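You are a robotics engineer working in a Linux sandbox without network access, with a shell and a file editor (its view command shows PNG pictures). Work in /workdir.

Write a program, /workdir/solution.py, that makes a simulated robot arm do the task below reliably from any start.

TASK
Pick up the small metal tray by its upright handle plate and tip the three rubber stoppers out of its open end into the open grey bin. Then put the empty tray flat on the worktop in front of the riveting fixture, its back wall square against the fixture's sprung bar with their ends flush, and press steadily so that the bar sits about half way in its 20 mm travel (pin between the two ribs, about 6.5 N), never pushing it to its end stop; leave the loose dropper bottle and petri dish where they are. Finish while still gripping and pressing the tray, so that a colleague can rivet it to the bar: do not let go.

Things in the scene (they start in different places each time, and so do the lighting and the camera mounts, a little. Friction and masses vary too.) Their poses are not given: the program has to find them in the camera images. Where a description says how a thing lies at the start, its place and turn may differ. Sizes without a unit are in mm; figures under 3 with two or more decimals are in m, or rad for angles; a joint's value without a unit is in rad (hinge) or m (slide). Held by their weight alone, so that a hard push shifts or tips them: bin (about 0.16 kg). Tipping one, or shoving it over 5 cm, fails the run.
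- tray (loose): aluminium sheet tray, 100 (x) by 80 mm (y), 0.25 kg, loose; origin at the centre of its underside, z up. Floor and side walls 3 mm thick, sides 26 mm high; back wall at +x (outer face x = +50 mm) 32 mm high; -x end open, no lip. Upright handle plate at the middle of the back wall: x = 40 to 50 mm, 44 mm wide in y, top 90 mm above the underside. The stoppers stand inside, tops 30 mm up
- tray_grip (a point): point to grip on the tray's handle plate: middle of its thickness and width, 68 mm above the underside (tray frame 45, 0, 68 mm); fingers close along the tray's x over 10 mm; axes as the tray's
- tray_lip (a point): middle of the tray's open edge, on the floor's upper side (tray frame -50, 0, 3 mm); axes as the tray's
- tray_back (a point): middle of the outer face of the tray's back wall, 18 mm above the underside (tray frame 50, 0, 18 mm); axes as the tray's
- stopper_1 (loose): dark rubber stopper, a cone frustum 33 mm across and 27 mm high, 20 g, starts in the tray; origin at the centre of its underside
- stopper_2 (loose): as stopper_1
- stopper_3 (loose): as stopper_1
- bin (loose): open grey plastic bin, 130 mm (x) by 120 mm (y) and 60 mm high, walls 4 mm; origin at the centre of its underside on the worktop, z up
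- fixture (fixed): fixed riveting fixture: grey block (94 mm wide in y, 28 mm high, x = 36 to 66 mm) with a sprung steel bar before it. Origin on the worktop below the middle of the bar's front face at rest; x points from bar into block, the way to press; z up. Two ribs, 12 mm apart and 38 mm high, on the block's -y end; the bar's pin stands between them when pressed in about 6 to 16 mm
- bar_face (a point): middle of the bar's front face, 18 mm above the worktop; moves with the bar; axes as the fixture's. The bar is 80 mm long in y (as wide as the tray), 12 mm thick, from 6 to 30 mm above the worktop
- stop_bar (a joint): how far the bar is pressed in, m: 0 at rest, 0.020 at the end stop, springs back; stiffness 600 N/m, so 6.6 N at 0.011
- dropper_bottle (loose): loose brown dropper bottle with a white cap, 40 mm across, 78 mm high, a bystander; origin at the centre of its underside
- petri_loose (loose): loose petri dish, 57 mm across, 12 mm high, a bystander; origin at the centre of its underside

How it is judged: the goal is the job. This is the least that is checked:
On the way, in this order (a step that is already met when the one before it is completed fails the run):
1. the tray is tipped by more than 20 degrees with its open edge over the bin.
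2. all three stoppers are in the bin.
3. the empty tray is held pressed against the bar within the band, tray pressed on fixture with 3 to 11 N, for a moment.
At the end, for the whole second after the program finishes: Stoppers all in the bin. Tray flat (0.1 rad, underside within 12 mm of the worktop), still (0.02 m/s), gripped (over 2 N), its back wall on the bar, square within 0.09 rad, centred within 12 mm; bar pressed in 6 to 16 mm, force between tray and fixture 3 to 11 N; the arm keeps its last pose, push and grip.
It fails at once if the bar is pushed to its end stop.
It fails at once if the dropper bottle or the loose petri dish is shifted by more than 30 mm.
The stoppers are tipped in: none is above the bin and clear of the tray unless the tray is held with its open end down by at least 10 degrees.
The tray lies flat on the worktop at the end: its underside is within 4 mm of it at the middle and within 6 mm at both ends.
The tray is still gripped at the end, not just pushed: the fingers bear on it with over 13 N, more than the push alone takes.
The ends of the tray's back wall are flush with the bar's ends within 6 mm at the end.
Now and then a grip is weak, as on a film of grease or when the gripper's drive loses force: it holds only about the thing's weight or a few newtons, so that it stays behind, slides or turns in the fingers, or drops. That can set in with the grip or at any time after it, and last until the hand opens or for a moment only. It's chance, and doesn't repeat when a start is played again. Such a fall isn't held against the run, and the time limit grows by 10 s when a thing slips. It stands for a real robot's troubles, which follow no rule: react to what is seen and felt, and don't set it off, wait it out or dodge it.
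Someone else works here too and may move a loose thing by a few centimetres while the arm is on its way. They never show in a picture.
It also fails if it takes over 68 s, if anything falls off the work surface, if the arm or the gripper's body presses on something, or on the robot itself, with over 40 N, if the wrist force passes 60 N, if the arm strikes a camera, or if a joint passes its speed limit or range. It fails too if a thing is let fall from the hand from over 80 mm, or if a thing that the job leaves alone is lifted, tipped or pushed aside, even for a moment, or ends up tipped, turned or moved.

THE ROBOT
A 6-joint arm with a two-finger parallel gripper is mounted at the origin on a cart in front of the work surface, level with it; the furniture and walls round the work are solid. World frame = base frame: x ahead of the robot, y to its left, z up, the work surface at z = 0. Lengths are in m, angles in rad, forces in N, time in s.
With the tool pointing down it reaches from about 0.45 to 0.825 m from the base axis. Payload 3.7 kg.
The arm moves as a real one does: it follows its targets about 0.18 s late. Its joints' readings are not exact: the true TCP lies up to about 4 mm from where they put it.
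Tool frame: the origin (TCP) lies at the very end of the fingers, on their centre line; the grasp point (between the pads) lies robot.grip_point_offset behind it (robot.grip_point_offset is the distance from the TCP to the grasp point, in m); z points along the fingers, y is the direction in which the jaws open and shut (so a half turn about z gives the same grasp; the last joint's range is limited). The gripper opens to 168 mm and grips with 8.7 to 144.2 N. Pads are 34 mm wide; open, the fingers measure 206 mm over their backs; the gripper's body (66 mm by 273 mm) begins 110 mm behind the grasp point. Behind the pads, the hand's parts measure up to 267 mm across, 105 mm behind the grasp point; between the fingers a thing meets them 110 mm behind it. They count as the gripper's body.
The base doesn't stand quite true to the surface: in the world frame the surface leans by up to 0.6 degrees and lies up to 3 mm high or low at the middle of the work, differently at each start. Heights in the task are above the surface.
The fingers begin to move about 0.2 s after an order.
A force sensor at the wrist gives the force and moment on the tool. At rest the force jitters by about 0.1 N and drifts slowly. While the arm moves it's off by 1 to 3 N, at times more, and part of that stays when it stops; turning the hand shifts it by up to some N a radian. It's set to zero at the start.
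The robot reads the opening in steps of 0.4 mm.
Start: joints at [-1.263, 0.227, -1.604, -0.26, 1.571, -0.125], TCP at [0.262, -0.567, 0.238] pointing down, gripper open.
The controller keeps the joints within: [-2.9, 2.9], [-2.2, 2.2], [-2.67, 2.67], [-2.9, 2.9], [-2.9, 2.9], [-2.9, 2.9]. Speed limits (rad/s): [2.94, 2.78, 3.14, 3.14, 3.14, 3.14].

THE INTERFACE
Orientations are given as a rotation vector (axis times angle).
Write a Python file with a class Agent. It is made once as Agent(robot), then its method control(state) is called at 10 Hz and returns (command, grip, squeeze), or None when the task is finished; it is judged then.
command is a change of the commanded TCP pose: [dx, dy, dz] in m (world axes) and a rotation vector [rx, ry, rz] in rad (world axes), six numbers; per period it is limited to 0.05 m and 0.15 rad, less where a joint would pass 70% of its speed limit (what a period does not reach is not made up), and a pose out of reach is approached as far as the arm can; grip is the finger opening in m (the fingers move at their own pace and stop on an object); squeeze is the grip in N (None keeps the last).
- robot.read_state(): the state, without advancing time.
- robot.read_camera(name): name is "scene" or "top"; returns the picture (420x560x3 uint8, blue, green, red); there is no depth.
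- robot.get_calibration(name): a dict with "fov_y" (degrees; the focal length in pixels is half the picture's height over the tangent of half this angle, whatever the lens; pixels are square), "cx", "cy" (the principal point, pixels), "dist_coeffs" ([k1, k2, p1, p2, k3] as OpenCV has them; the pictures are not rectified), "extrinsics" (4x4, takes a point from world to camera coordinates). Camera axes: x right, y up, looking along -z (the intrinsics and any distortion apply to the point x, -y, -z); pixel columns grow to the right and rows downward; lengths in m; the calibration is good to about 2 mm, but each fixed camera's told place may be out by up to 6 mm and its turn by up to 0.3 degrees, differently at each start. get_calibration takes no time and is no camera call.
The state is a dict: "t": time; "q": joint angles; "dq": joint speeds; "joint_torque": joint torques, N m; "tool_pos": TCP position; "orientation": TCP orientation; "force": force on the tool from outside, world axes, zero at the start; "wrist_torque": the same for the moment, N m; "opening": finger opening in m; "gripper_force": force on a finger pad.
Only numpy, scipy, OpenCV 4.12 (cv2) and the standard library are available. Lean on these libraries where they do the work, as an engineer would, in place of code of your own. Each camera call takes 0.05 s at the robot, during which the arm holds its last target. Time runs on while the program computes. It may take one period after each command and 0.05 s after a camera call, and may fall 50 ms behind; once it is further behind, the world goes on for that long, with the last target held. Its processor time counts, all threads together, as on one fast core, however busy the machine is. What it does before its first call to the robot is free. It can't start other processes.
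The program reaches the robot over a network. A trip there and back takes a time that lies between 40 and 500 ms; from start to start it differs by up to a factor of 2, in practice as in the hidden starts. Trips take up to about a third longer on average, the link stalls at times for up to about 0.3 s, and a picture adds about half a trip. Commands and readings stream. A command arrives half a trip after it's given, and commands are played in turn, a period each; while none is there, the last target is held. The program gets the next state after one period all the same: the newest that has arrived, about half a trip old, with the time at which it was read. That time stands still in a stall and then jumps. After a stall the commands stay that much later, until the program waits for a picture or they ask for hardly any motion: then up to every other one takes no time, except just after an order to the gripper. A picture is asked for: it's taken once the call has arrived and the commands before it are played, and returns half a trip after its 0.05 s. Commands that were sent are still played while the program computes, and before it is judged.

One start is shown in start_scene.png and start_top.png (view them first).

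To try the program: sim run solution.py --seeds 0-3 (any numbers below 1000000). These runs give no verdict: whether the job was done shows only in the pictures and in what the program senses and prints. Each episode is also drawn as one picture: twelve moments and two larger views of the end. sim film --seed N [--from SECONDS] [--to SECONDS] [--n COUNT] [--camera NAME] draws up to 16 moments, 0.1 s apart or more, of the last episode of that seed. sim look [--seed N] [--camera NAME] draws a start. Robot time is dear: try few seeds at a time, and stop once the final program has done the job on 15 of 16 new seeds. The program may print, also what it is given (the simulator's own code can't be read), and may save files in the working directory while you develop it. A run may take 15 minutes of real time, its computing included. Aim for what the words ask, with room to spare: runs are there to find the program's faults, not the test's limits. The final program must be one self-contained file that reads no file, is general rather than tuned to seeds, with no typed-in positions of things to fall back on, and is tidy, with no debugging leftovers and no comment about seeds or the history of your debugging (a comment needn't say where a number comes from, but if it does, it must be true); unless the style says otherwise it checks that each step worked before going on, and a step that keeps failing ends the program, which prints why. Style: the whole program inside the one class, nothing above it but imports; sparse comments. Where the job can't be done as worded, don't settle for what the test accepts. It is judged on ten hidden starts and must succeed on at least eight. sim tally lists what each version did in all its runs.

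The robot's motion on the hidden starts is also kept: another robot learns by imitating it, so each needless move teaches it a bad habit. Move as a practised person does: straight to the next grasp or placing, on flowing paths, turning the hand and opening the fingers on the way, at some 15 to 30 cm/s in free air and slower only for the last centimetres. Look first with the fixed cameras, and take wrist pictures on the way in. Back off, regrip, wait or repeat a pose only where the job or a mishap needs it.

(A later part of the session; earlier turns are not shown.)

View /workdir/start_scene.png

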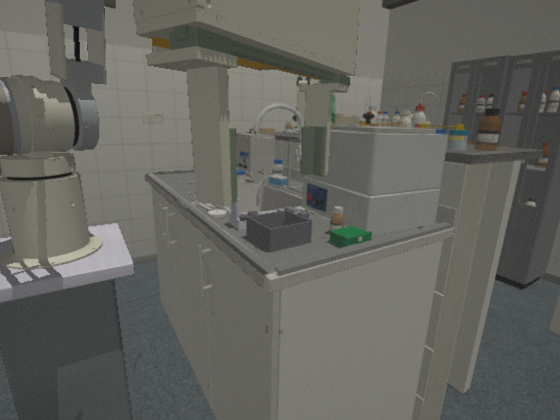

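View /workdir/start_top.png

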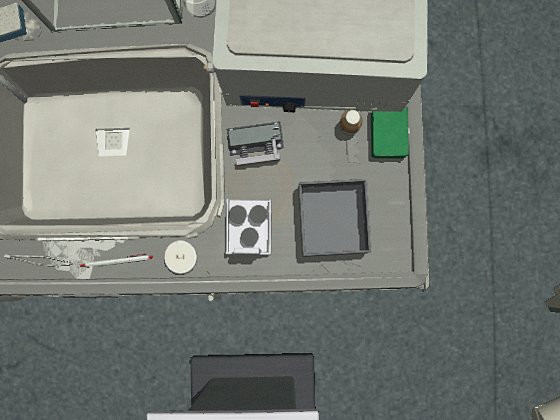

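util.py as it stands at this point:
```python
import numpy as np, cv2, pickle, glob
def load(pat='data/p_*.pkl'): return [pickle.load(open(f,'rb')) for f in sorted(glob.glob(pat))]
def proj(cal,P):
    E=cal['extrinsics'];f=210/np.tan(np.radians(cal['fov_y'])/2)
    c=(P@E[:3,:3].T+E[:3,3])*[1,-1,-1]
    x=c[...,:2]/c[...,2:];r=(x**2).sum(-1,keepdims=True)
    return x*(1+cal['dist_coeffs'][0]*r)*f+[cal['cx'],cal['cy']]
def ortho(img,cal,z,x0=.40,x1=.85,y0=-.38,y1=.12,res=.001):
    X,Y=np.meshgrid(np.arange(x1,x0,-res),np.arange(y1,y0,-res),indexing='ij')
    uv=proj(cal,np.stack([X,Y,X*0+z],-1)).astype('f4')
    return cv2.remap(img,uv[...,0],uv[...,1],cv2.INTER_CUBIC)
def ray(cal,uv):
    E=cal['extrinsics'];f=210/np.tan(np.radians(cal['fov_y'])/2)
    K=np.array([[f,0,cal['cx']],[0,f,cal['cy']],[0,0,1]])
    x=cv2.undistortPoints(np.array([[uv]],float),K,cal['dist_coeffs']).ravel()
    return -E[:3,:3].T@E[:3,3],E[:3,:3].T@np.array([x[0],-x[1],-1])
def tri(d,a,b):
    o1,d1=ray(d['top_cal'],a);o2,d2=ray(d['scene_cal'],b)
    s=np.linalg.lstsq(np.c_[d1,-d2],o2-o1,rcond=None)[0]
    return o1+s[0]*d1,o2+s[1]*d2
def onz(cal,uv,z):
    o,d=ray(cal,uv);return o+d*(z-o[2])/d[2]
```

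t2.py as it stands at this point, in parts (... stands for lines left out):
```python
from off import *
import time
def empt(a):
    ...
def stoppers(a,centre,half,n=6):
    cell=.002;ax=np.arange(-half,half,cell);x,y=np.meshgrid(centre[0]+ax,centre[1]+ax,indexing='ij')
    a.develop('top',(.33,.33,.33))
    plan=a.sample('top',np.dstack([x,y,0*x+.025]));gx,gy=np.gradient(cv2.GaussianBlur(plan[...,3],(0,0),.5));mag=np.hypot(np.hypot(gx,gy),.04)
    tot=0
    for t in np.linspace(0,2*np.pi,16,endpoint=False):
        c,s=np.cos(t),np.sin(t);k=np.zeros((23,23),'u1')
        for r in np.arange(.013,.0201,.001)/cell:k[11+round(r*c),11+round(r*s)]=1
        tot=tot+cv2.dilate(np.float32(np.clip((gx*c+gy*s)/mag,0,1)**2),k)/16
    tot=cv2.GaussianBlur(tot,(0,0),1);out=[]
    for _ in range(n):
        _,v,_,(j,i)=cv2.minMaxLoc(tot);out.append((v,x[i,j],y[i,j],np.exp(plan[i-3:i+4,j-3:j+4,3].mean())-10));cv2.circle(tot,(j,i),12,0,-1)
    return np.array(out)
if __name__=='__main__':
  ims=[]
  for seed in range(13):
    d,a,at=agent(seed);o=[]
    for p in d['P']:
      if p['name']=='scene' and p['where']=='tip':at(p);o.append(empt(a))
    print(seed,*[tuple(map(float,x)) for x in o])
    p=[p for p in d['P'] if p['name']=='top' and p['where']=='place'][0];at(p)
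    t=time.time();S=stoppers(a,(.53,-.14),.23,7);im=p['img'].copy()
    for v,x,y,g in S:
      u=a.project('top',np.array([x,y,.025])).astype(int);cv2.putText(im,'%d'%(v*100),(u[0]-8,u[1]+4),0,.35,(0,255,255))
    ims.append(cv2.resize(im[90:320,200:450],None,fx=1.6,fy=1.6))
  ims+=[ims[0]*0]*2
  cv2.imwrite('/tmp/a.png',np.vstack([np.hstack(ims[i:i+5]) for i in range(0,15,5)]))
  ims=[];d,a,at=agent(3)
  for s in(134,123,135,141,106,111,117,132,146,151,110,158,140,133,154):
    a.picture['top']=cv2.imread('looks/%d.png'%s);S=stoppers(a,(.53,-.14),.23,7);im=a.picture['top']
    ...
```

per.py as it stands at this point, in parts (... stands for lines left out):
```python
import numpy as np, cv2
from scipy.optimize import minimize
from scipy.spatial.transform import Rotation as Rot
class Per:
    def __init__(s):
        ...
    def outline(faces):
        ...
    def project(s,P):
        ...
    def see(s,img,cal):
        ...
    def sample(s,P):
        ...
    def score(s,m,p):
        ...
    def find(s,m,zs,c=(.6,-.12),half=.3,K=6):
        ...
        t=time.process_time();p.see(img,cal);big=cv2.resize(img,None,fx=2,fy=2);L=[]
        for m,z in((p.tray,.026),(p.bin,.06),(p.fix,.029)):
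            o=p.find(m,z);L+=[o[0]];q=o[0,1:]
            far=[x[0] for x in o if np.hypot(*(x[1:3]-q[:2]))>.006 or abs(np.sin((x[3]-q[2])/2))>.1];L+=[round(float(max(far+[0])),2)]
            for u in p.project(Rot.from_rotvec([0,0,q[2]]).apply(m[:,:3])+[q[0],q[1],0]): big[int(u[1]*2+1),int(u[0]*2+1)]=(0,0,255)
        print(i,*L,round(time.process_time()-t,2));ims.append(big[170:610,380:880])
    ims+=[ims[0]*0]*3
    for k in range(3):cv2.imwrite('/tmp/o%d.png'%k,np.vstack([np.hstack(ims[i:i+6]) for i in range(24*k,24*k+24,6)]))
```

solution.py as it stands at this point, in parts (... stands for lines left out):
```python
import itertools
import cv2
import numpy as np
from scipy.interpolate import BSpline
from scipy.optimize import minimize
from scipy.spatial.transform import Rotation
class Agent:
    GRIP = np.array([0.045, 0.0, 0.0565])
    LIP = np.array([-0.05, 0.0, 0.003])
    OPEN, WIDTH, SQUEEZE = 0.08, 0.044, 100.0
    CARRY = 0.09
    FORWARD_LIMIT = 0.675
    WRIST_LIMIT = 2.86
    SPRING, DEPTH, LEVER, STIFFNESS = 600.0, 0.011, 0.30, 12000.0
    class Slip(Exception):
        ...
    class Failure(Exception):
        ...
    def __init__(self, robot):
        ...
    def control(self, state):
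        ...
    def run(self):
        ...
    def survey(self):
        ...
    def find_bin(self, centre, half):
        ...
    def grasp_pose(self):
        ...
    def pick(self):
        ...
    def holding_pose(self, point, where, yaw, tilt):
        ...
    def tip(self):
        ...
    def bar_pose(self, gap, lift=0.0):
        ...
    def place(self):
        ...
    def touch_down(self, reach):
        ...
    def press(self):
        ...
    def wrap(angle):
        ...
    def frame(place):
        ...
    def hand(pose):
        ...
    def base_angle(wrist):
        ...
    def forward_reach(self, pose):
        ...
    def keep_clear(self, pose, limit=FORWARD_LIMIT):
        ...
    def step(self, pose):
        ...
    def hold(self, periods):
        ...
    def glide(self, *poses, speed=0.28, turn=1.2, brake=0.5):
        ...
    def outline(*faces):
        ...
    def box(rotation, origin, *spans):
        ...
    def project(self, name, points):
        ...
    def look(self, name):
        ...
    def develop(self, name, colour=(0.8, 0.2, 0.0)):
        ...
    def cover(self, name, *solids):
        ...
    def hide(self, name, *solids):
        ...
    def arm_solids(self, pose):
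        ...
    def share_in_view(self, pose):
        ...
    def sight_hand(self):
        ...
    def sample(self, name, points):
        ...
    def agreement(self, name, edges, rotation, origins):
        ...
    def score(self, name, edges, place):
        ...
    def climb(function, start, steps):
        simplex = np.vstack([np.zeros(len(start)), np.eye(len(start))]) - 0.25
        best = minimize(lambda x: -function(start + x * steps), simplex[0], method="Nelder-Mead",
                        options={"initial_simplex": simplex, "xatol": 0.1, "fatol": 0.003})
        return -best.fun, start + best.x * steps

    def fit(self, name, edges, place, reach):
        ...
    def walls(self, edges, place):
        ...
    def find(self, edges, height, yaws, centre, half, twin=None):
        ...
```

```bash
cd /workdir; cat > solution.py <<'E'
import itertools

import cv2
import numpy as np
from scipy.interpolate import BSpline
from scipy.optimize import minimize
from scipy.spatial.transform import Rotation


class Agent:
    """Tips the stoppers from the tray into the bin, then presses the tray against the sprung bar.

    The jaws close across the handle's width: closed over its thickness, the gripper's long body
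    would strike the cabinet behind the fixture.
    A place is (x, y, yaw) as the top camera sees it. A pose is the TCP's (x, y, z, yaw, tilt), where
    a positive tilt lowers the tray's open end.
    """

    GRIP = np.array([0.045, 0.0, 0.0565])  # TCP in the tray's frame
    LIP = np.array([-0.05, 0.0, 0.003])
    HEEL = np.array([0.05, 0.0, 0.0])
    UP = np.array([0.0, 0.0, 1.0, 0.0, 0.0])
    TRAY_SPAN = ((-0.05, 0.05), (-0.04, 0.04))
    BIN_SPAN = ((-0.065, 0.065), (-0.06, 0.06))
    FIXTURE_SPAN = ((0.0, 0.075), (-0.05, 0.05))
    HANDLE_WIDTH, OPEN = 0.044, 0.08
    FIRM, LIGHT = 100.0, 14.0
    SPRING, DEPTH = 600.0, 0.011
    SENSOR_ABOVE_BAR, ARM_STIFFNESS = 0.30, 12000.0
    FORWARD_LIMIT = 0.675  # keeps the gripper's body off the cabinet
    WRIST_LIMIT = 2.87
    SEARCH_CENTRE, SEARCH_HALF = (0.54, -0.12), 0.28

    class Retry(Exception):
        pass

    class Failure(Exception):
        pass

    def __init__(self, robot):
        cv2.setNumThreads(1)
        self.tray_edges = self.outline(
            (-50, 50, -40, 40, 26, "yY", 1), (-50, 44, -37, 37, 26, "yY", -0.4), (-50, 0, -37, 37, 3, "x", 1),
            (47, 50, 22, 40, 32, "xX", 1), (47, 50, -40, -22, 32, "xX", 1), (40, 50, -22, 22, 90, "xXyY", 1.5))
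        self.bin_edges = self.outline(
            (-65, 65, -60, 60, 60, "xXyY", 1), (-61, 61, -56, 56, 60, "xXyY", -1),
            (-61, 61, -56, 56, 4, "xXyY", 1), (-65, 65, -60, 60, 0, "xXyY", -1))
        self.fixture_edges = self.outline(
            (0, 12, -40, 40, 30, "xX", 1), (0, 12, -40, 40, 30, "yY", 3), (36, 66, -46, 46, 28, "xXyY", 1),
            (23, 74, -50, 50, 4, "XyY", -1))
        self.hand_edges = self.outline(
            (-33, 33, 55, 135, 266, "xX", 1), (-33, 33, -135, -55, 266, "xX", 1), (-33, 33, -136, 136, 266, "yY", 2))
        self.robot = robot
        self.cal = {name: robot.get_calibration(name) for name in ("top", "scene")}
        self.state = robot.read_state()
        self.tool = Rotation.from_rotvec(self.state["orientation"])
        self.twist = 0.0  # a half turn when the tray is held the other way round
        self.pose = np.r_[self.state["tool_pos"], self.read_yaw(), 0.0]
        self.home = self.pose.copy()
        self.bias = np.zeros(3)  # where the camera sees the hand, less where the joints put it
        self.opening, self.squeeze = self.state["opening"], self.FIRM
        self.picture = self.view = self.tray = self.bin = self.fixture = self.rest = None
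        self.holding, self.loaded, self.lost = False, True, True
        self.task = self.run()

    def control(self, state):
        self.state = state
        try:
            return next(self.task, None)
        except self.Failure as reason:
            print("Stopped:", reason)
            return None

    # The job

    def run(self):
        for _ in range(6):
            try:
                if self.holding:
                    yield from self.set_down()
                if self.lost:
                    yield from self.survey()
                yield from self.pick()
                if self.loaded:
                    yield from self.pour()
                ground = yield from self.place()
                yield from self.press(ground)
                return
            except self.Retry as reason:
                print(f"Again at {self.state['t']:.1f} s: {reason}")
        raise self.Failure("too many tries")

    def survey(self):
        if self.tray is not None:
            aside = np.r_[(self.home[:2] + self.bin[:2]) / 2, 0.19, self.pose[3], 0.0]
            self.opening = self.OPEN
            yield from self.glide(self.raised(0.13), self.raised(0.17), aside)
            yield from self.hold(2)
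        self.look()
        self.hide(*self.arm_solids(self.pose))
        self.bin = self.find("bin", self.bin_edges, 0.06, np.arange(-45, 45, 5), np.pi / 2)
        if self.fixture is None:
            self.fixture = self.find("fixture", self.fixture_edges, 0.029, np.arange(-45, 46, 5))
        inside, strays = self.find_stoppers()
        self.hide(self.box(self.frame(self.bin), [*self.bin[:2], 0], *self.BIN_SPAN, [0.06]))
        self.tray = self.find("tray", self.tray_edges, 0.026, np.arange(-90, 90, 4), np.pi)
        in_tray = [s for s in strays if self.distance(s, self.tray, self.TRAY_SPAN) < 0]
        strays = [s for s in strays if self.distance(s, self.tray, self.TRAY_SPAN) >= 0]
        for i, stray in enumerate(strays):
            in_tray.append((yield from self.fetch(stray, strays[i + 1:], in_tray)))
        self.loaded = bool(in_tray) or self.loaded and len(inside) < 3
        self.lost = False

    def pick(self):
        self.opening, self.squeeze = self.OPEN, self.FIRM
        base = self.base_angle(self.tray_point(self.GRIP))
        self.set_twist(0.0 if abs(self.wrap(self.tray[2] - base)) < self.WRIST_LIMIT - 0.04 else np.pi)
        yield from self.glide(*self.way_up(), self.lookout(), brake=0.7)
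        yield from self.sight_hand()
        self.confirm_tray()
        self.rest = self.tray_pose(self.GRIP, self.tray_point(self.GRIP), self.tray[2])
        if self.forward_reach(self.rest) > self.FORWARD_LIMIT + 0.025:
            raise self.Failure("the tray lies too near the cabinet")
        yield from self.glide(self.rest + 0.065 * self.UP, self.rest + 0.04 * self.UP, self.rest, speed=0.16, brake=0.8)
        yield from self.hold(1)
        self.opening = 0.0
        yield from self.hold(1)
        self.look()
        unloaded = self.pitch_moment()
        self.hide(*self.arm_solids(self.pose))
        self.confirm_bin()
        yield from self.wait(lambda: self.state["gripper_force"] > 0.7 * self.FIRM, 1.5)
        if abs(self.state["opening"] - self.HANDLE_WIDTH) > 0.004:
            self.lost = True
            raise self.Retry("missed the handle")
        self.holding, self.unloaded = True, unloaded

    def pour(self):
        self.lost = True
        yaw = np.arctan2(self.bin[1], self.bin[0]) + 1.27

        def over_bin(height, degrees):
            spot = self.bin[:2] + 0.015 * np.array([np.cos(yaw), np.sin(yaw)])
            return self.tray_pose(self.LIP, np.r_[spot, height], yaw, np.radians(degrees))

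        start, moments = self.pose.copy(), []
        for command in self.glide(start + 0.06 * self.UP, start + 0.115 * self.UP, self.keep_clear(over_bin(0.1, 0)),
                                  speed=0.22, brake=0.6):
            yield command
            # A tray that swings in the fingers hardly loads the wrist with its overhang.
            rise = self.state["tool_pos"][2] - start[2]
            if 0.012 < rise < 0.06 and moments is not None:
                moments.append(self.pitch_moment() - self.unloaded)
            elif rise >= 0.06 and moments:
                print('lift', np.round(moments, 3))
                if max(moments) < 0.05:
                    raise self.Retry("the tray swung in the fingers")
                moments = None
        yield from self.sight_hand()
        self.confirm_hold()
        self.confirm_bin()
        yield from self.glide(over_bin(0.08, 20), over_bin(0.072, 38), over_bin(0.072, 52), turn=0.7)
        for degrees in (62, 70, None):
            yield from self.hold(4)
            if self.tray_is_empty():
                break
            if degrees is None:
                raise self.Retry("a stopper stays in the tray")
            yield from self.glide(over_bin(0.08, degrees))
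        self.loaded = self.lost = False

    def place(self):
        yaw = self.pose[3] + self.wrap(self.fixture[2] - self.pose[3])
        down = self.bar_pose(0.012, yaw)
        self.rest = self.bar_pose(0.03, yaw)
        if self.pose[2] > self.GRIP[2] + 0.03:
            # The last of the turn is left for the way down, so that the camera sees the tray beside the wrist.
            over = self.keep_clear(down + [-0.013, -0.02, 0.085, 0.4, 0])
            yield from self.glide((self.pose + over) / 2 + 0.03 * self.UP, over, speed=0.22, brake=0.7)
            yield from self.sight_hand()
            self.confirm_hold()
            if self.find_stoppers()[1]:
                self.lost = True
                raise self.Retry("a stopper missed the bin")
            down = self.bar_pose(0.012, yaw)
            way = [down + 0.083 * self.UP, down + 0.055 * self.UP]
        else:
            yield self.step(self.pose + 0.004 * self.UP)
            yield from self.hold(4)
            way = [self.pose + 0.004 * self.UP] if np.linalg.norm((down - self.pose)[:2]) < 0.05 else [
                self.pose + 0.07 * self.UP, self.pose + 0.1 * self.UP, down + 0.1 * self.UP, down + 0.07 * self.UP]
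        if abs(self.within_wrist_range(down)[3] - yaw) > 0.01:
            raise self.Retry("the wrist cannot turn far enough with this grip")
        hanging = self.state["force"][2]
        yield from self.glide(*way, down + 0.004 * self.UP, speed=0.16, brake=0.8)
        yield from self.hold(1)
        while self.state["force"][2] - hanging < 3.5:
            if self.pose[2] < down[2] - 0.008:
                raise self.Retry("the tray does not meet the worktop")
            yield self.step(self.pose - 0.0005 * self.UP)
        ground = self.state["tool_pos"][2] - (self.state["force"][2] - hanging) / -self.ARM_STIFFNESS
        print('ground', ground)
        if ground > down[2] + 0.0055:
            raise self.Retry("the tray hangs askew")
        return ground

    def press(self, ground):
        # The tray skims the worktop, so that the wrist feels the spring and no friction.
        yield self.step(np.r_[self.pose[:2], ground + 0.0004, self.pose[3:]])
        yield from self.hold(4)
        ahead, across = self.frame(self.fixture).apply([[1, 0, 0], [0, 1, 0]])
        line = self.tray_pose(self.HEEL, [*self.fixture[:2], 0], self.fixture[2])
        line[2:4] = self.pose[2:4]
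        zero = self.state["wrist_torque"]
        side, square = 0, False
        for _ in range(70):
            moment = self.state["wrist_torque"] - zero
            push = max(moment @ across / self.SENSOR_ABOVE_BAR, 0.0)
            touch = (self.state["tool_pos"] - line[:3]) @ ahead - push / self.SPRING
            if touch > 0.005 or push > 2.5 and touch < -0.007:
                raise self.Retry("the tray has shifted in the fingers")
            if push > 2.5 and not square:
                # While one corner leads, the bar's push turns the wrist; follow it until it evens out.
                side = side or np.sign(moment[2])
                square = side * moment[2] / push < 0.015
                line[3] += self.wrap(self.read_yaw() - line[3]) + (0 if square else 0.012 * side)
            move = line + np.r_[ahead * (touch + self.DEPTH), 0, 0] - self.pose
            size = np.linalg.norm(move[:3])
            if square and size < 0.0007 and abs(push - self.SPRING * self.DEPTH) < 0.7:
                break
            yield self.step(self.pose + move * min(0.6, 0.0025 / (size + 1e-9)))
        else:
            raise self.Retry("the push does not settle")
        yield self.step(self.pose + move - 0.0005 * self.UP)
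        yield from self.hold(6)
        push = (self.state["wrist_torque"] - zero) @ across / self.SENSOR_ABOVE_BAR
        print('press', self.wrap(self.pose[3] - self.fixture[2]), touch)
        if not 4.5 < push < 9.0:
            raise self.Retry("the push did not last")
        print(f"Done: pressing with {push:.1f} N")

    # Mishaps

    def set_down(self):
        # Lightly held, a tray that has slipped is pushed back level by the worktop.
        rest = self.within_wrist_range(self.rest)
        if np.linalg.norm((rest - self.pose)[:2]) > 0.06:
            yield from self.glide(self.raised(0.17), rest + 0.11 * self.UP, rest + 0.07 * self.UP, speed=0.2)
        self.squeeze = self.LIGHT
        yield from self.glide(np.r_[rest[:2], max(self.pose[2], rest[2] + 0.002), rest[3:]], rest + 0.002 * self.UP,
                              speed=0.08)
        yield from self.hold(2)
        self.holding, self.opening = False, self.OPEN
        self.tray = np.r_[(rest[:3] + self.bias - self.hand(rest).apply(self.GRIP))[:2], rest[3]]
        yield from self.wait(lambda: self.state["opening"] > self.OPEN - 0.01, 1.5)

    def fetch(self, stray, other_strays, in_tray):
        """Puts a stopper from the worktop back into the tray and returns where."""
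        things = ((self.tray, self.TRAY_SPAN), (self.bin, self.BIN_SPAN), (self.fixture, self.FIXTURE_SPAN))

        def room(yaw):
            fingers = self.box(Rotation.from_euler("z", yaw), [*stray, 0], (-0.017, 0.017), (-0.047, 0.047), [0])
            gaps = [self.distance(corner, *thing) for corner in fingers for thing in things]
            gaps += [np.linalg.norm(corner[:2] - other) - 0.017 for corner in fingers for other in other_strays]
            return min(0.02, self.FORWARD_LIMIT - self.forward_reach(np.r_[stray, 0, yaw, 0]), *gaps) - 0.002 * abs(yaw)

        yaw = max(np.arange(-1.6, 1.6, 0.2), key=room)
        if room(yaw) < 0:
            raise self.Failure("no room for the fingers round a spilt stopper")
        self.set_twist(0.0)
        self.opening, self.squeeze = 0.056, self.LIGHT
        yield from self.glide(*self.way_up(), np.r_[stray, 0.125, yaw, 0])
        yield from self.sight_hand()
        grasp = np.r_[stray - self.bias[:2], 0.012, yaw, 0]
        yield from self.glide(grasp + 0.08 * self.UP, grasp, speed=0.16, brake=0.8)
        self.opening = 0.0
        yield from self.wait(lambda: self.state["gripper_force"] > 0.7 * self.LIGHT, 1.5)
        spots = [self.tray_point([x, y, 0])[:2] for x in np.arange(-0.026, 0.019, 0.002) for y in (-0.019, 0, 0.019)]
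        spot = max(spots, key=lambda s: min([0.04] + [np.linalg.norm(s - other) for other in in_tray])
                   - 0.01 * np.linalg.norm(s - self.tray_point(self.GRIP)[:2]))
        release = self.tray_pose(self.GRIP, np.r_[spot, 0.035], self.wrap(2 * self.tray[2]) / 2)
        yield from self.glide(self.raised(0.1), self.raised(0.14), release + 0.105 * self.UP, release + 0.07 * self.UP,
                              release, speed=0.22, brake=0.8)
        yield from self.hold(2)
        if self.state["opening"] < 0.02:
            raise self.Retry("lost the stopper")
        self.opening = 0.05
        yield from self.hold(5)
        return spot

    # Poses and motion

    @staticmethod
    def wrap(angle):
        return (angle + np.pi) % (2 * np.pi) - np.pi

    @staticmethod
    def frame(place):
        return Rotation.from_euler("z", place[2])

    @staticmethod
    def hand(pose):
        return Rotation.from_euler("ZY", pose[..., 3:] * [1, -1])

    @staticmethod
    def box(rotation, origin, *spans):
        return rotation.apply(list(itertools.product(*spans))) + origin

    @staticmethod
    def base_angle(wrist):
        x, y = wrist[..., 0], wrist[..., 1]
        return np.arctan2(y, x) - np.arcsin(0.078 / np.hypot(x, y))

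    def distance(self, point, place, span):
        """How far a point lies outside a thing's footprint."""
        local = self.frame(place).inv().apply([*(point[:2] - place[:2]), 0])[:2]
        return np.max(abs(local - np.mean(span, axis=1)) - np.ptp(span, axis=1) / 2)

    def read_yaw(self):
        heading = Rotation.from_rotvec(self.state["orientation"]).apply([1, 0, 0])
        return np.arctan2(heading[1], heading[0]) - self.twist

    def pitch_moment(self):
        return self.state["wrist_torque"] @ self.hand(self.rest).apply([0, -1, 0])

    def set_twist(self, twist):
        self.pose[3] += self.twist - twist
        self.twist = twist

    def tray_point(self, point):
        return self.frame(self.tray).apply(point) + [*self.tray[:2], 0]

    def tray_pose(self, point, where, yaw, tilt=0.0):
        """The pose that brings a point of the held tray to a spot in the camera's world."""
        base = self.base_angle(np.asarray(where))
        pose = np.array([0, 0, 0, base + self.wrap(yaw + self.twist - base) - self.twist, tilt])
        pose[:3] = where - self.bias + self.hand(pose).apply(self.GRIP - point)
        return pose

    def bar_pose(self, gap, yaw):
        """The tray on the worktop before the bar, moved aside if the bin is in the way."""
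        frame = self.frame(self.fixture)
        away = np.sign(frame.inv().apply([*(self.fixture - self.bin)[:2], 0])[1])
        for shift in np.arange(0, 0.031, 0.003):
            heel = frame.apply([-gap, away * shift, 0]) + [*self.fixture[:2], 0]
            flank = self.box(frame, heel, np.linspace(-0.1, 0, 11), [-away * 0.04], [0])
            if min(self.distance(point, self.bin, self.BIN_SPAN) for point in flank) > 0.007:
                break
        return np.r_[self.tray_pose(self.HEEL, heel, yaw)[:3], yaw, 0.0]

    def raised(self, height):
        return np.r_[self.pose[:2], max(height, self.pose[2]), self.pose[3], 0.0]

    def way_up(self):
        return [self.raised(0.1), self.raised(0.125)] if self.pose[2] < 0.11 else []

    def lookout(self):
        """The pose nearest above the handle from which the camera sees a corner of the tray."""
        above = self.tray_pose(self.GRIP, self.tray_point(self.GRIP), self.tray[2]) + 0.065 * self.UP
        points = self.tray_point(self.tray_edges[:, :3])
        shifts = sorted(itertools.product(np.arange(-0.04, 0.041, 0.02), np.arange(-0.1, 0.101, 0.02)),
                        key=lambda s: 2 * np.hypot(*s) + np.linalg.norm(above[:2] + s - self.pose[:2]))
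        for shift in shifts:
            pose = self.within_wrist_range(self.keep_clear(above + [*shift, 0.25 * np.hypot(*shift), 0, 0]))
            seen = cv2.remap(self.cover(*self.arm_solids(pose)), self.project(points[None]), None, cv2.INTER_NEAREST)[0]
            if all(seen[group] @ self.tray_edges[group, 6] > 10 for group in self.tray_directions()):
                return pose
        return above

    def forward_reach(self, pose):
        row = self.hand(pose).as_matrix()[..., 0, :]
        return pose[..., 0] + np.abs(row) @ [0.034, 0.137, 0.073] + 0.193 * row[..., 2]

    def keep_clear(self, pose, limit=FORWARD_LIMIT):
        pose = pose.copy()
        pose[..., 0] -= np.maximum(0, self.forward_reach(pose) - limit)
        return pose

    def within_wrist_range(self, pose):
        pose, middle = pose.copy(), self.base_angle(pose) - self.twist
        pose[..., 3] = np.clip(pose[..., 3], middle - self.WRIST_LIMIT, middle + self.WRIST_LIMIT)
        return pose

    def step(self, pose):
        if self.holding and self.state["opening"] < self.HANDLE_WIDTH - 0.008:
            self.holding, self.lost = False, True
            raise self.Retry("dropped the tray")
        if self.holding and self.squeeze == self.FIRM and self.state["gripper_force"] < 0.3 * self.FIRM:
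            self.squeeze = self.LIGHT
            raise self.Retry("the grip is weak")
        tool = self.hand(pose) * Rotation.from_euler("ZX", [self.twist, np.pi])
        command = np.r_[pose[:3] - self.pose[:3], (tool * self.tool.inv()).as_rotvec()]
        self.pose, self.tool = pose.copy(), tool
        return command, self.opening, self.squeeze

    def hold(self, periods):
        for _ in range(periods):
            yield self.step(self.pose)

    def wait(self, condition, seconds):
        for _ in range(round(seconds * 10)):
            yield self.step(self.pose)
            if condition():
                return

    def glide(self, *poses, speed=0.28, turn=1.2, brake=0.5):
        """Moves to the last pose on a spline that rounds the others."""
        poses = np.array([self.pose, *poses])
        degree = min(2, len(poses) - 1)
        knots = np.r_[[0] * degree, np.linspace(0, 1, len(poses) - degree + 1), [1] * degree]
        path = self.within_wrist_range(BSpline(knots, poses, degree)(np.linspace(0, 1, 300)))
        path = self.keep_clear(path, max(self.FORWARD_LIMIT, *self.forward_reach(path[[0, -1]])))
        cost = np.linalg.norm(np.diff(path, axis=0) / [speed, speed, speed, turn, turn], axis=1) + 1e-9
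        done = np.cumsum(cost) - cost / 2
        pace = np.sqrt(np.minimum(1, 2 * np.minimum(done / 0.5, (cost.sum() - done) / brake)))
        times = np.r_[0, np.cumsum(cost / pace)]
        for t in np.linspace(0, times[-1], int(times[-1] * 10) + 2)[1:]:
            yield self.step(np.array([np.interp(t, times, column) for column in path.T]))

    # Checks by eye

    def sight_hand(self):
        """Takes a picture and ties the camera to the arm by the top of the gripper's body."""
        yield from self.hold(3)
        self.look(colour=(0.0, 0.4, 0.6))
        pose = np.r_[self.state["tool_pos"], self.pose[3:]]
        self.hide(*self.arm_solids(pose)[1:])
        score, seen = self.fit(self.hand_edges + [0, 0, pose[2], 0, 0, 0, 0], pose[[0, 1, 3]], 0.018)
        print('hand', round(self.state['t'], 1), round(score, 2), seen - pose[[0, 1, 3]])
        if score > 0.4:
            self.bias = np.r_[seen[:2] - pose[:2], 0]
        self.develop()
        self.hide(*self.arm_solids(pose))

    def tray_directions(self):
        lengthwise = self.tray_edges[:, 3] != 0
        outer = self.tray_edges[:, 6] >= 1
        return lengthwise & outer, ~lengthwise & outer

    def confirm_tray(self):
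        place = self.fit(self.tray_edges, self.tray, 0.009)[1]
        scores = [self.score(self.tray_edges[group], place) for group in self.tray_directions()]
        print('tray', np.round(scores, 2), place - self.tray)
        if min(scores) < 0.25:
            self.lost = True
            raise self.Retry("the tray has moved")
        self.tray = place

    def confirm_bin(self):
        if self.score(self.seen_walls(self.bin), self.bin) < 0.6:
            score, place = self.search(self.bin_edges, 0.06, np.arange(-45, 45, 5), np.pi / 2, self.bin[:2], 0.15)
            print('bin', score, place - self.bin)
            if score > 0.75:
                self.bin = place

    def confirm_hold(self):
        """Compares the held tray's outline with those of a tray that has swung about the jaws."""
        edges = self.tray_edges - [*self.GRIP + [0, 0, 0.016], 0, 0, 0, 0]
        shifts = np.arange(-0.003, 0.0031, 0.0015)
        origins = self.box(self.hand(self.pose), self.state["tool_pos"] + self.bias, shifts, shifts, [0.016])
        swings = np.arange(-30, 41, 2)
        scores = np.array([max(self.agreement(edges, self.hand(self.pose + [0, 0, 0, skew, np.radians(swing)]), origins).max()
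                               for skew in (-0.03, 0, 0.03)) for swing in swings])
        print('hold', swings[scores.argmax()], round(scores.max(), 2), round(scores[abs(swings) <= 2].max(), 2), round(scores[abs(swings) > 4].max(), 2))
        if scores.max() > scores[abs(swings) <= 2].max() + 0.1:
            raise self.Retry("the tray has swung in the fingers")

    def tray_is_empty(self):
        """In the scene camera a stopper is darker than the bin's walls, the tray's floor much brighter."""
        grey = cv2.blur(cv2.cvtColor(self.robot.read_camera("scene"), cv2.COLOR_BGR2GRAY), (5, 5))
        hand, across = self.hand(self.pose), np.linspace(-1, 1, 7)
        floor = self.box(hand, self.pose[:3] + self.bias - hand.apply(self.GRIP), 0.028 * across, 0.02 * across, [0.012])
        walls = self.box(self.frame(self.bin), [*self.bin[:2], 0], 0.05 * across, 0.05 * across, [0.03])
        floor, walls = cv2.remap(grey, self.project(np.stack([floor, walls]), "scene"), None, cv2.INTER_LINEAR)
        print('empty', floor.min() / np.median(walls))
        return floor.min() > 1.1 * np.median(walls)

    def find_stoppers(self):
        """The clearest three dark, colourless, round blobs: those in the bin, and those elsewhere."""
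        x, y, plan = self.plan(0.025, self.SEARCH_CENTRE, self.SEARCH_HALF)
        slope = np.dstack(np.gradient(cv2.GaussianBlur(plan[..., 3], (0, 0), 0.5)))
        slope /= np.hypot(np.linalg.norm(slope, axis=2, keepdims=True), 0.04)
        roundness = 0
        for angle in np.linspace(0, 2 * np.pi, 16, endpoint=False):
            outward, spoke = np.array([np.cos(angle), np.sin(angle)]), np.zeros((23, 23), np.uint8)
            spoke[tuple(np.rint(11 + np.outer(outward, np.linspace(6.5, 10, 8))).astype(int))] = 1
            roundness = roundness + cv2.dilate(np.float32(np.maximum(slope @ outward, 0) ** 2 * plan[..., 2]), spoke) / 16
        roundness = cv2.GaussianBlur(roundness, (0, 0), 1) * (x < self.FORWARD_LIMIT - 0.02)
        tint = cv2.cvtColor(cv2.blur(self.picture, (9, 9)), cv2.COLOR_BGR2HSV)[..., 1]
        found = []
        while len(found) < 3:
            _, score, _, (j, i) = cv2.minMaxLoc(roundness)
            if score < 0.7:
                break
            cv2.circle(roundness, (j, i), 12, 0, -1)
            spot = np.array([x[i, j], y[i, j]])
            column, row = self.project(np.r_[spot, 0.025]).astype(int)
            if tint[row, column] < 75 and self.distance(spot, self.fixture, self.FIXTURE_SPAN) > 0.008:
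                found.append((score, self.distance(spot, self.bin, self.BIN_SPAN) < 0, spot))
        print('stoppers', [(round(s, 2), bool(b)) for s, b, _ in found])
        return ([spot for _, binned, spot in found if binned],
                [spot for score, binned, spot in found if not binned and score > 0.76])

    # Edge models in the top camera

    @staticmethod
    def outline(*faces):
        """Points (x, y, z, direction, weight) on sides of level rectangles given in mm, bright side to the left."""
        rows = []
        for x0, x1, y0, y1, z, sides, weight in faces:
            ends = {"x": ((x0, y1), (x0, y0)), "y": ((x0, y0), (x1, y0)),
                    "X": ((x1, y0), (x1, y1)), "Y": ((x1, y1), (x0, y1))}
            for side in sides:
                a, b = np.array(ends[side], float)
                length = np.linalg.norm(b - a)
                along = (b - a) / length * np.sign(weight)
                for point in np.linspace(a, b, int(length / 3) + 2)[1:-1]:
                    rows.append([*point / 1000, z / 1000, *along, 0, abs(weight)])
        return np.array(rows)

    def project(self, points, camera="top"):
        cal = self.cal[camera]
        local = (points @ cal["extrinsics"][:3, :3].T + cal["extrinsics"][:3, 3]) * [1, -1, -1]
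        xy = local[..., :2] / local[..., 2:]
        xy = xy * (1 + cal["dist_coeffs"][0] * np.minimum((xy ** 2).sum(-1, keepdims=True), 1))
        return np.float32(xy * 210 / np.tan(np.radians(cal["fov_y"]) / 2) + [cal["cx"], cal["cy"]])

    def look(self, **options):
        self.picture = self.robot.read_camera("top")
        self.state = self.robot.read_state()
        self.develop(**options)

    def develop(self, colour=(0.8, 0.2, 0.0)):
        """Makes the view: two gradients, whether the pixel is usable, and log brightness."""
        grey = np.log(self.picture @ np.float32(colour) + 10)
        gradients = [cv2.Scharr(grey, -1, *order, scale=1 / 16) for order in ((1, 0), (0, 1))]
        self.view = np.dstack([*gradients, np.ones_like(grey), grey])

    def cover(self, *solids):
        mask = np.ones(self.picture.shape[:2], np.float32)
        for corners in solids:
            cv2.fillConvexPoly(mask, cv2.convexHull(np.rint(self.project(corners)).astype(np.int32)), 0)
        return mask

    def hide(self, *solids):
        self.view[..., 2] *= self.cover(*solids)

    def arm_solids(self, pose):
        """Boxes round the gripper's body, the wrist and the forearm."""
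        hand, origin = self.hand(pose), pose[:3] + self.bias
        wrist = origin + hand.apply([0, 0, 0.313])
        link = Rotation.from_euler("z", self.base_angle(wrist))
        return [self.box(hand, origin, (-0.037, 0.037), (-0.141, 0.141), (0.115, 0.268)),
                self.box(link, wrist, (-0.23, 0.03), (-0.041, 0.041), (-0.03, 0.03)),
                self.box(link, wrist, (-0.45, -0.17), (-0.16, 0.05), (-0.04, 0.08))]

    def sample(self, points):
        return cv2.remap(self.view, self.project(points), None, cv2.INTER_LINEAR)

    def plan(self, height, centre, half):
        axis = np.arange(-half, half, 0.002)
        x, y = np.meshgrid(centre[0] + axis, centre[1] + axis, indexing="ij")
        return x, y, self.sample(np.dstack([x, y, np.full_like(x, height)]))

    def agreement(self, edges, rotation, origins):
        points = rotation.apply(edges[:, :3])
        tail, head = self.project(np.stack([points, points + 0.002 * rotation.apply(edges[:, 3:6])]) + origins[0])
        along = (head - tail) / np.linalg.norm(head - tail, axis=1, keepdims=True)
        pixels = self.sample(points + origins[:, None])
        contrast = pixels[..., 0] * along[:, 1] - pixels[..., 1] * along[:, 0]
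        weight = edges[:, 6] * pixels[..., 2]
        return (weight * contrast / np.hypot(contrast, 0.15)).sum(1) / (weight.sum(1) + 5)

    def score(self, edges, place):
        return self.agreement(edges, self.frame(place), np.array([[*place[:2], 0]]))[0]

    def fit(self, edges, place, reach):
        shifts = np.arange(-reach, reach + 1e-6, 0.0015)
        origins = self.box(self.frame(place), [*place[:2], 0], shifts, shifts, [0])
        start = np.r_[origins[self.agreement(edges, self.frame(place), origins).argmax(), :2], place[2]]
        steps, simplex = np.array([0.0015, 0.0015, 0.03]), np.eye(4, 3) - 0.25
        best = minimize(lambda x: -self.score(edges, start + x * steps), simplex[0], method="Nelder-Mead",
                        options={"initial_simplex": simplex, "xatol": 0.1, "fatol": 0.003})
        return -best.fun, start + best.x * steps

    def seen_walls(self, place):
        """The bin's edges that border a wall which faces the camera."""
        edges, eye = self.bin_edges, np.linalg.inv(self.cal["top"]["extrinsics"])[:3, 3]
        sight = self.frame(place).inv().apply(eye - [*place[:2], 0]) - edges[:, :3]
        side = np.cross(edges[:, 3:6], sight)[:, 2] / sight[:, 2]
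        return edges[np.where(edges[:, 2] > 0.03, -side, side) > 0.025]

    def search(self, edges, height, degrees, twin, centre, half):
        """Matches the outline at each yaw, then fits the best matches and their look-alikes turned by twin."""
        x, y, plan = self.plan(height, centre, half)
        grey, is_bin = plan[..., 3].copy(), edges is self.bin_edges
        if edges is self.tray_edges:
            grey = cv2.morphologyEx(grey, cv2.MORPH_CLOSE, np.ones((3, 3)))
        power = 2 if is_bin else 1  # squared, a complex gradient loses its sign
        slope = np.dstack(np.gradient(grey)) @ [2, 2j]
        slope = (slope / np.hypot(abs(slope), 0.08 * power)) ** power * plan[..., 2]
        field = cv2.blur(np.float32(np.dstack([slope.real, slope.imag])), (power, power))
        level = edges[abs(edges[:, 2] - height) < 0.03]
        points, normals = level[:, :2] @ [1, 1j] / 0.002, level[:, 3:5] @ [1j, -1]
        radius = int(abs(points).max()) + 2
        peaks = []
        for yaw in np.radians(degrees):
            turn = np.exp(1j * yaw)
            cells = np.rint(points * turn + radius * (1 + 1j))
            kernel = np.zeros((2 * radius + 1,) * 2, complex)
            np.add.at(kernel, (cells.real.astype(int), cells.imag.astype(int)), (normals * turn) ** power * level[:, 6])
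            match = cv2.matchTemplate(field, np.float32(np.dstack([kernel.real, kernel.imag])), cv2.TM_CCORR)
            _, value, _, (j, i) = cv2.minMaxLoc(match)
            peaks.append((value, x[i + radius, 0], y[0, j + radius], yaw))
        places = [np.array(peak[1:]) for peak in sorted(peaks, reverse=True)[:3]]
        if twin:
            places += [place + [0, 0, twin] for place in places]
        fits = [self.fit(self.seen_walls(place) if is_bin else edges, place, 0.012) for place in places]
        return max(fits, key=lambda fit: fit[0])

    def find(self, name, edges, height, degrees, twin=0.0):
        score, place = self.search(edges, height, degrees, twin, self.SEARCH_CENTRE, self.SEARCH_HALF)
        print(name, round(score, 2), place)
        if score < 0.5:
            raise self.Failure(f"cannot find the {name}")
        return place
E
cat > t3.py <<'E'
from util import *
import solution,io,contextlib,time
from scipy.spatial.transform import Rotation
np.set_printoptions(precision=3,suppress=True,linewidth=200)
D=load()
class F:
    def get_calibration(s,n): return s.cal
    def read_state(s): return D[0]['state']
    def read_camera(s,n): return s.img
items=[(i,d['top'],d['top_cal']) for i,d in enumerate(D)]+[(i,cv2.imread('looks/%d.png'%i),D[3]['top_cal']) for i in range(100,160)]+[(-1,cv2.imread('start_top.png'),D[3]['top_cal'])]
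for s in range(8,200):
    try:d=pickle.load(open('data/s%d.pkl'%s,'rb'));items.append(('s%d'%s,d['P'][0]['img'],d['cal']['top']))
    except FileNotFoundError:pass
ims=[]
for i,img,cal in items:
    f=F();f.img=img;f.cal=cal;a=solution.Agent(f);o=io.StringIO();t=time.process_time()
    with contextlib.redirect_stdout(o): a.control(f.read_state())
    print(i,o.getvalue().replace('\n',' | ').replace(', False','').replace('stoppers',''),round(time.process_time()-t,2))
    big=cv2.resize(img,None,fx=1.25,fy=1.25)
    for e,p in((a.tray_edges,a.tray),(a.fixture_edges,a.fixture),(a.bin_edges[:160],a.bin)):
      if p is not None:
        for u in a.project(a.frame(p).apply(e[:,:3])+[*p[:2],0]):big[int(u[1]*1.25+.6),int(u[0]*1.25+.6)]=(0,0,255)
    ims.append(big[135:385,250:560])
while len(ims)%42:ims.append(ims[0]*0)
for k in range(len(ims)//42):cv2.imwrite('/tmp/o%d.png'%k,np.vstack([np.hstack(ims[i:i+6]) for i in range(42*k,42*k+42,6)]))
E
python t3.py
```

```text
0 bin 0.94 [ 0.506 -0.264 -0.142] | fixture 0.84 [ 0.594 -0.065  0.059] |  [(nan), (nan), (nan)] | tray 0.83 [ 0.474 -0.043 -0.844] |  0.48
1 bin 0.95 [ 0.515 -0.213 -0.133] | fixture 0.84 [ 0.606 -0.052 -0.154] |  [(nan), (nan), (nan)] | tray 0.89 [ 0.494 -0.053 -0.593] |  0.49
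2 bin 0.95 [ 0.523 -0.279  0.064] | fixture 0.88 [ 0.604 -0.113 -0.198] |  [(nan), (nan), (nan)] | tray 0.79 [ 0.488 -0.039 -1.075] |  0.49
3 bin 0.97 [ 0.5   -0.283 -0.066] | fixture 0.85 [ 0.561 -0.055  0.063] |  [(nan), (nan), (nan)] | tray 0.63 [ 0.472 -0.128 -0.084] |  0.48
4 bin 0.97 [ 0.481 -0.27  -0.144] | fixture 0.9 [ 0.612 -0.073 -0.097] |  [(nan), (nan), (nan)] | tray 0.85 [ 0.54  -0.113 -1.407] |  0.49
5 bin 0.97 [ 0.454 -0.288 -0.104] | fixture 0.9 [ 0.593 -0.053 -0.168] |  [(nan), (nan), (nan)] | tray 0.82 [ 0.464 -0.125  1.211] |  0.52
6 bin 0.96 [ 0.531 -0.27  -0.053] | fixture 0.85 [ 0.562 -0.08  -0.036] |  [(nan), (nan), (nan)] | tray 0.65 [ 0.474 -0.069  4.617] |  0.51
7 bin 0.97 [ 0.492 -0.258  0.093] | fixture 0.87 [ 0.584 -0.074 -0.097] |  [(nan), (nan), (nan)] | tray 0.84 [ 0.485 -0.126  0.092] |  0.5
100 bin 0.94 [ 0.511 -0.223  0.103] | fixture 0.87 [ 0.592 -0.074 -0.205] |  [(nan), (nan), (nan)] | tray 0.84 [ 0.498 -0.016 -0.24 ] |  0.5
101 bin 0.96 [ 0.438 -0.276 -0.078] | fixture 0.9 [ 0.557 -0.129 -0.007] |  [(nan), (nan), (nan)] | tray 0.84 [ 0.448 -0.107  0.154] |  0.51
102 bin 0.9 [ 0.501 -0.307  0.032] | fixture 0.87 [ 0.592 -0.134 -0.068] |  [(nan), (nan), (nan)] | tray 0.85 [ 0.483 -0.078  1.09 ] |  0.48
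103 bin 0.97 [ 0.496 -0.259  0.03 ] | fixture 0.91 [ 0.566 -0.071  0.133] |  [(nan), (nan), (nan)] | tray 0.83 [ 0.454 -0.023  1.189] |  0.49
104 bin 0.8 [ 0.506 -0.3   -0.07 ] | fixture 0.83 [ 0.545 -0.136  0.124] |  [(nan), (nan), (nan)] | tray 0.82 [ 0.447 -0.134 -1.285] |  0.51
105 bin 0.97 [ 0.479 -0.311  0.024] | fixture 0.88 [ 0.568 -0.096  0.031] |  [(nan), (nan), (nan)] | tray 0.77 [ 0.469 -0.146  2.11 ] |  0.51
106 bin 0.93 [ 0.49  -0.245 -0.123] | fixture 0.87 [ 0.578 -0.119 -0.051] |  [(nan), (nan), (nan)] | tray 0.82 [ 0.448 -0.054  0.897] |  0.52
107 bin 0.97 [ 0.469 -0.268  0.154] | fixture 0.89 [ 0.558 -0.098  0.099] |  [(nan), (nan), (nan)] | tray 0.87 [ 0.455 -0.075 -0.158] |  0.52
108 bin 0.96 [ 0.499 -0.253  0.08 ] | fixture 0.84 [ 0.602 -0.13  -0.108] |  [(nan), (nan), (nan)] | tray 0.73 [ 0.505 -0.067  4.34 ] |  0.51
109 bin 0.97 [ 0.453 -0.291 -0.15 ] | fixture 0.86 [ 0.558 -0.097 -0.037] |  [(nan), (nan), (nan)] | tray 0.7 [ 0.437 -0.094  1.349] |  0.51
110 bin 0.86 [ 0.419 -0.276  0.027] | fixture 0.89 [ 0.581 -0.072 -0.041] |  [(nan), (nan), (nan)] | tray 0.87 [ 0.489 -0.1    0.294] |  0.54
111 bin 0.87 [ 0.465 -0.265 -0.108] | fixture 0.82 [ 0.538 -0.094  0.105] |  [(nan), (nan), (nan)] | tray 0.79 [ 0.441 -0.064 -1.289] |  0.53
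112 bin 0.96 [ 0.429 -0.267 -0.07 ] | fixture 0.88 [ 0.568 -0.083 -0.187] |  [(nan), (nan), (nan)] | tray 0.78 [ 0.467 -0.119  3.423] |  0.52
113 bin 0.95 [ 0.497 -0.24  -0.139] | fixture 0.82 [ 0.605 -0.064  0.018] |  [(nan), (nan), (nan)] | tray 0.65 [ 0.473 -0.076 -0.466] |  0.53
114 bin 0.97 [ 0.448 -0.296 -0.024] | fixture 0.88 [ 0.586 -0.072  0.055] |  [(nan), (nan), (nan)] | tray 0.85 [ 0.513 -0.139 -1.265] |  0.53
115 bin 0.97 [ 0.476 -0.284 -0.045] | fixture 0.9 [ 0.581 -0.133  0.093] |  [(nan), (nan), (nan)] | tray 0.83 [ 0.463 -0.106 -0.021] |  0.53
116 bin 0.91 [ 0.483 -0.246 -0.017] | fixture 0.82 [ 0.554 -0.1    0.137] |  [(nan), (nan), (nan)] | tray 0.8 [ 0.456 -0.066 -0.237] |  0.53
117 bin 0.93 [ 0.505 -0.304 -0.074] | fixture 0.87 [ 0.553 -0.063 -0.091] |  [(nan), (nan), (nan)] | tray 0.76 [ 0.469 -0.07   0.036] |  0.52
118 bin 0.97 [ 0.483 -0.261  0.098] | fixture 0.88 [ 0.571 -0.036 -0.138] |  [(nan), (nan), (nan)] | tray 0.89 [ 0.475 -0.123 -0.043] |  0.55
119 bin 0.96 [ 0.487 -0.244  0.142] | fixture 0.87 [ 0.549 -0.063  0.054] |  [(nan), (nan), (nan)] | tray 0.81 [ 0.465 -0.02   0.077] |  0.53
120 bin 0.96 [ 0.464 -0.205  0.023] | fixture 0.84 [ 0.566 -0.062  0.09 ] |  [(nan), (nan), (nan)] | tray 0.78 [ 0.471 -0.057 -0.451] |  0.5
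121 bin 0.91 [ 0.486 -0.263 -0.038] | fixture 0.86 [ 0.545 -0.103  0.018] |  [(nan), (nan), (nan)] | tray 0.86 [ 0.459 -0.105  0.094] |  0.52
122 bin 0.95 [ 0.507 -0.258 -0.119] | fixture 0.83 [ 0.562 -0.055 -0.104] |  [(nan), (nan), (nan)] | tray 0.86 [ 0.474 -0.103  0.278] |  0.53
123 bin 0.81 [ 0.486 -0.271 -0.099] | fixture 0.84 [ 0.591 -0.035 -0.164] |  [(nan), (nan), (nan)] | tray 0.92 [ 0.513 -0.101 -0.943] |  0.54
124 bin 0.96 [ 0.481 -0.278  0.028] | fixture 0.87 [ 0.573 -0.123  0.1  ] |  [(nan), (nan), (nan)] | tray 0.85 [ 0.481 -0.087 -0.466] |  0.53
125 bin 0.94 [ 0.461 -0.204  1.64 ] | fixture 0.83 [ 0.571 -0.083 -0.16 ] |  [(nan), (nan), (nan)] | tray 0.78 [ 0.477 -0.066 -0.171] |  0.53
126 bin 0.96 [ 0.455 -0.26   0.136] | fixture 0.77 [ 0.561 -0.092  0.191] |  [(nan), (nan), (nan)] | tray 0.77 [ 0.476 -0.012 -0.116] |  0.52
127 bin 0.96 [ 0.492 -0.253  0.044] | fixture 0.84 [ 0.597 -0.106  0.024] |  [(nan), (nan), (nan)] | tray 0.81 [ 0.476 -0.068 -0.474] |  0.52
128 bin 0.97 [ 0.468 -0.268  0.113] | fixture 0.9 [ 0.59  -0.127 -0.027] |  [(nan), (nan), (nan)] | tray 0.88 [ 0.478 -0.046 -0.588] |  0.53
129 bin 0.94 [ 0.474 -0.227 -0.081] | fixture 0.82 [ 0.579 -0.068  0.129] |  [(nan), (nan), (nan)] | tray 0.86 [ 0.456 -0.043  0.383] |  0.52
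130 bin 0.96 [ 0.527 -0.248  0.011] | fixture 0.88 [ 0.612 -0.103 -0.016] |  [(nan), (nan), (nan)] | tray 0.86 [ 0.498 -0.052  1.821] |  0.52
131 bin 0.96 [ 0.48  -0.258 -0.015] | fixture 0.89 [ 0.598 -0.076 -0.176] |  [(nan), (nan), (nan)] | tray 0.76 [ 0.523 -0.1   -1.524] |  0.52
132 bin 0.94 [ 0.49  -0.244  0.093] | fixture 0.88 [ 0.601 -0.105  0.107] |  [(nan), (nan), (nan)] | tray 0.86 [ 0.484 -0.111  0.017] |  0.51
133 bin 0.96 [ 0.486 -0.259  0.115] | fixture 0.84 [ 0.586 -0.123  0.029] |  [(nan), (nan), (nan)] | tray 0.9 [ 0.463 -0.051  0.694] |  0.52
134 bin 0.96 [ 0.452 -0.298  0.037] | fixture 0.9 [ 0.575 -0.086  0.101] |  [(nan), (nan), (nan)] | tray 0.88 [ 0.496 -0.124  1.754] |  0.52
135 bin 0.9 [ 0.466 -0.226 -0.028] | fixture 0.84 [ 0.596 -0.113  0.154] |  [(nan), (nan), (nan)] | tray 0.89 [ 0.488 -0.063  1.916] |  0.51
136 bin 0.96 [ 0.51  -0.256 -0.129] | fixture 0.84 [ 0.583 -0.047 -0.102] |  [(nan), (nan), (nan)] | tray 0.77 [ 0.466 -0.115  0.237] |  0.52
137 bin 0.97 [ 0.506 -0.272 -0.045] | fixture 0.89 [ 0.58  -0.123  0.054] |  [(nan), (nan), (nan)] | tray 0.81 [ 0.447 -0.068  1.779] |  0.53
138 bin 0.93 [ 0.491 -0.199 -0.116] | fixture 0.86 [ 0.55  -0.079  0.154] |  [(nan), (nan), (nan)] | tray 0.67 [ 0.456 -0.017 -1.102] |  0.49
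139 bin 0.96 [ 0.49  -0.276 -0.126] | fixture 0.92 [ 0.557 -0.118 -0.212] |  [(nan), (nan), (nan)] | tray 0.86 [ 0.466 -0.093 -0.759] |  0.51
140 bin 0.94 [ 0.502 -0.222 -0.107] | fixture 0.84 [ 0.593 -0.078 -0.139] |  [(nan), (nan), (nan)] | tray 0.88 [ 0.471 -0.021 -0.791] |  0.5
141 bin 0.9 [ 0.476 -0.193 -0.077] | fixture 0.89 [ 0.582 -0.061 -0.15 ] |  [(nan), (nan), (nan)] | tray 0.91 [ 0.486 -0.036  2.146] |  0.48
142 bin 0.96 [ 0.481 -0.248  0.115] | fixture 0.88 [ 0.582 -0.099  0.112] |  [(nan), (nan), (nan)] | tray 0.81 [ 0.473 -0.082 -0.242] |  0.49
143 bin 0.94 [ 0.517 -0.263 -0.118] | fixture 0.87 [ 0.596 -0.063  0.07 ] |  [(nan), (nan), (nan)] | tray 0.8 [ 0.5   -0.084 -0.109] |  0.53
144 bin 0.95 [ 0.48  -0.267  0.099] | fixture 0.83 [ 0.597 -0.034 -0.152] |  [(nan), (nan), (nan)] | tray 0.89 [ 0.502 -0.109  0.109] |  0.51
145 bin 0.96 [ 0.526 -0.249  0.035] | fixture 0.87 [ 0.624 -0.05  -0.16 ] |  [(nan), (nan), (nan)] | tray 0.77 [ 0.527 -0.064 -0.099] |  0.54
146 bin 0.87 [ 0.498 -0.28   0.08 ] | fixture 0.85 [ 0.577 -0.037 -0.045] |  [(nan), (nan), (nan)] | tray 0.81 [ 0.435 -0.083  4.147] |  0.53
147 bin 0.96 [ 0.497 -0.252  0.063] | fixture 0.89 [ 0.573 -0.031  0.03 ] |  [(nan), (nan), (nan)] | tray 0.92 [ 0.481 -0.066 -0.386] |  0.53
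148 bin 0.95 [ 0.495 -0.267 -0.111] | fixture 0.83 [ 0.605 -0.128  0.063] |  [(nan), (nan), (nan)] | tray 0.81 [ 0.52  -0.055  1.335] |  0.53
149 bin 0.97 [ 0.447 -0.255  0.107] | fixture 0.88 [ 0.562 -0.062  0.054] |  [(nan), (nan), (nan)] | tray 0.82 [ 0.48  -0.056  1.246] |  0.51
150 bin 0.97 [ 0.492 -0.263 -0.131] | fixture 0.9 [ 0.591 -0.135 -0.08 ] |  [(nan), (nan), (nan)] | tray 0.87 [ 0.446 -0.091  0.445] |  0.51
151 bin 0.87 [ 0.512 -0.288  0.11 ] | fixture 0.81 [ 0.569 -0.141  0.051] |  [(nan), (nan), (nan)] | tray 0.78 [ 0.501 -0.065  1.222] |  0.5
152 bin 0.97 [ 0.493 -0.263 -0.077] | fixture 0.87 [ 0.573 -0.098 -0.007] |  [(nan), (nan), (nan)] | tray 0.77 [ 0.461 -0.076  2.084] |  0.52
153 bin 0.93 [ 0.488 -0.282 -0.003] | fixture 0.83 [ 0.579 -0.102  0.127] |  [(nan), (nan), (nan)] | tray 0.83 [ 0.478 -0.079  0.94 ] |  0.51
154 bin 0.9 [ 0.49  -0.253 -0.036] | fixture 0.86 [ 0.6   -0.031 -0.161] |  [(nan), (nan), (nan)] | tray 0.83 [ 0.471 -0.099 -0.3  ] |  0.52
155 bin 0.96 [ 0.454 -0.27   0.067] | fixture 0.85 [ 0.573 -0.035  0.014] |  [(nan), (nan), (nan)] | tray 0.87 [ 0.499 -0.106  1.647] |  0.52
156 bin 0.83 [ 0.447 -0.294  0.061] | fixture 0.89 [ 0.532 -0.13  -0.193] |  [(nan), (nan), (nan)] | tray 0.82 [ 0.461 -0.068  3.897] |  0.51
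157 bin 0.95 [ 0.455 -0.262  0.05 ] | fixture 0.87 [ 0.573 -0.12  -0.153] |  [(nan), (nan), (nan)] | tray 0.86 [ 0.48  -0.036 -0.106] |  0.53
158 bin 0.93 [ 0.481 -0.203  0.113] | fixture 0.85 [ 0.57  -0.07   0.005] |  [(nan), (nan), (nan)] | tray 0.88 [ 0.445 -0.029  0.429] |  0.48
159 bin 0.96 [ 0.51  -0.291  0.141] | fixture 0.84 [ 0.59  -0.055 -0.075] |  [(nan), (nan), (nan)] | tray 0.76 [ 0.453 -0.14  -1.407] |  0.49
-1 bin 0.93 [ 0.51  -0.173  0.039] | fixture 0.88 [ 0.612 -0.038  0.121] |  [(nan), (nan), (nan)] | tray 0.79 [ 0.498 -0.02   3.114] |  0.46
s8 bin 0.97 [ 0.477 -0.284 -0.046] | fixture 0.89 [ 0.556 -0.067  0.096] |  [(nan), (nan), (nan)] | tray 0.84 [ 0.437 -0.106  1.195] |  0.49
s9 bin 0.96 [ 0.512 -0.278  0.117] | fixture 0.87 [ 0.565 -0.13   0.102] |  [(nan), (nan), (nan)] | tray 0.82 [ 0.456 -0.086  0.652] |  0.49
s10 bin 0.94 [ 0.485 -0.246  0.101] | fixture 0.85 [ 0.609 -0.049 -0.138] |  [(nan), (nan), (nan)] | tray 0.87 [ 0.466 -0.08  -0.487] |  0.48
s11 bin 0.86 [ 0.445 -0.206 -0.112] | fixture 0.84 [ 0.586 -0.057 -0.179] |  [(nan), (nan), (nan)] | tray 0.83 [ 0.501 -0.064  4.427] |  0.48
s12 bin 0.97 [ 0.483 -0.262 -0.117] | fixture 0.89 [ 0.6   -0.087 -0.14 ] |  [(nan), (nan), (nan)] | tray 0.83 [ 0.512 -0.077  1.427] |  0.5
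/workdir/solution.py:488: RuntimeWarning: invalid value encountered in multiply
  roundness = cv2.GaussianBlur(roundness, (0, 0), 1) * (x < self.FORWARD_LIMIT - 0.02)
```

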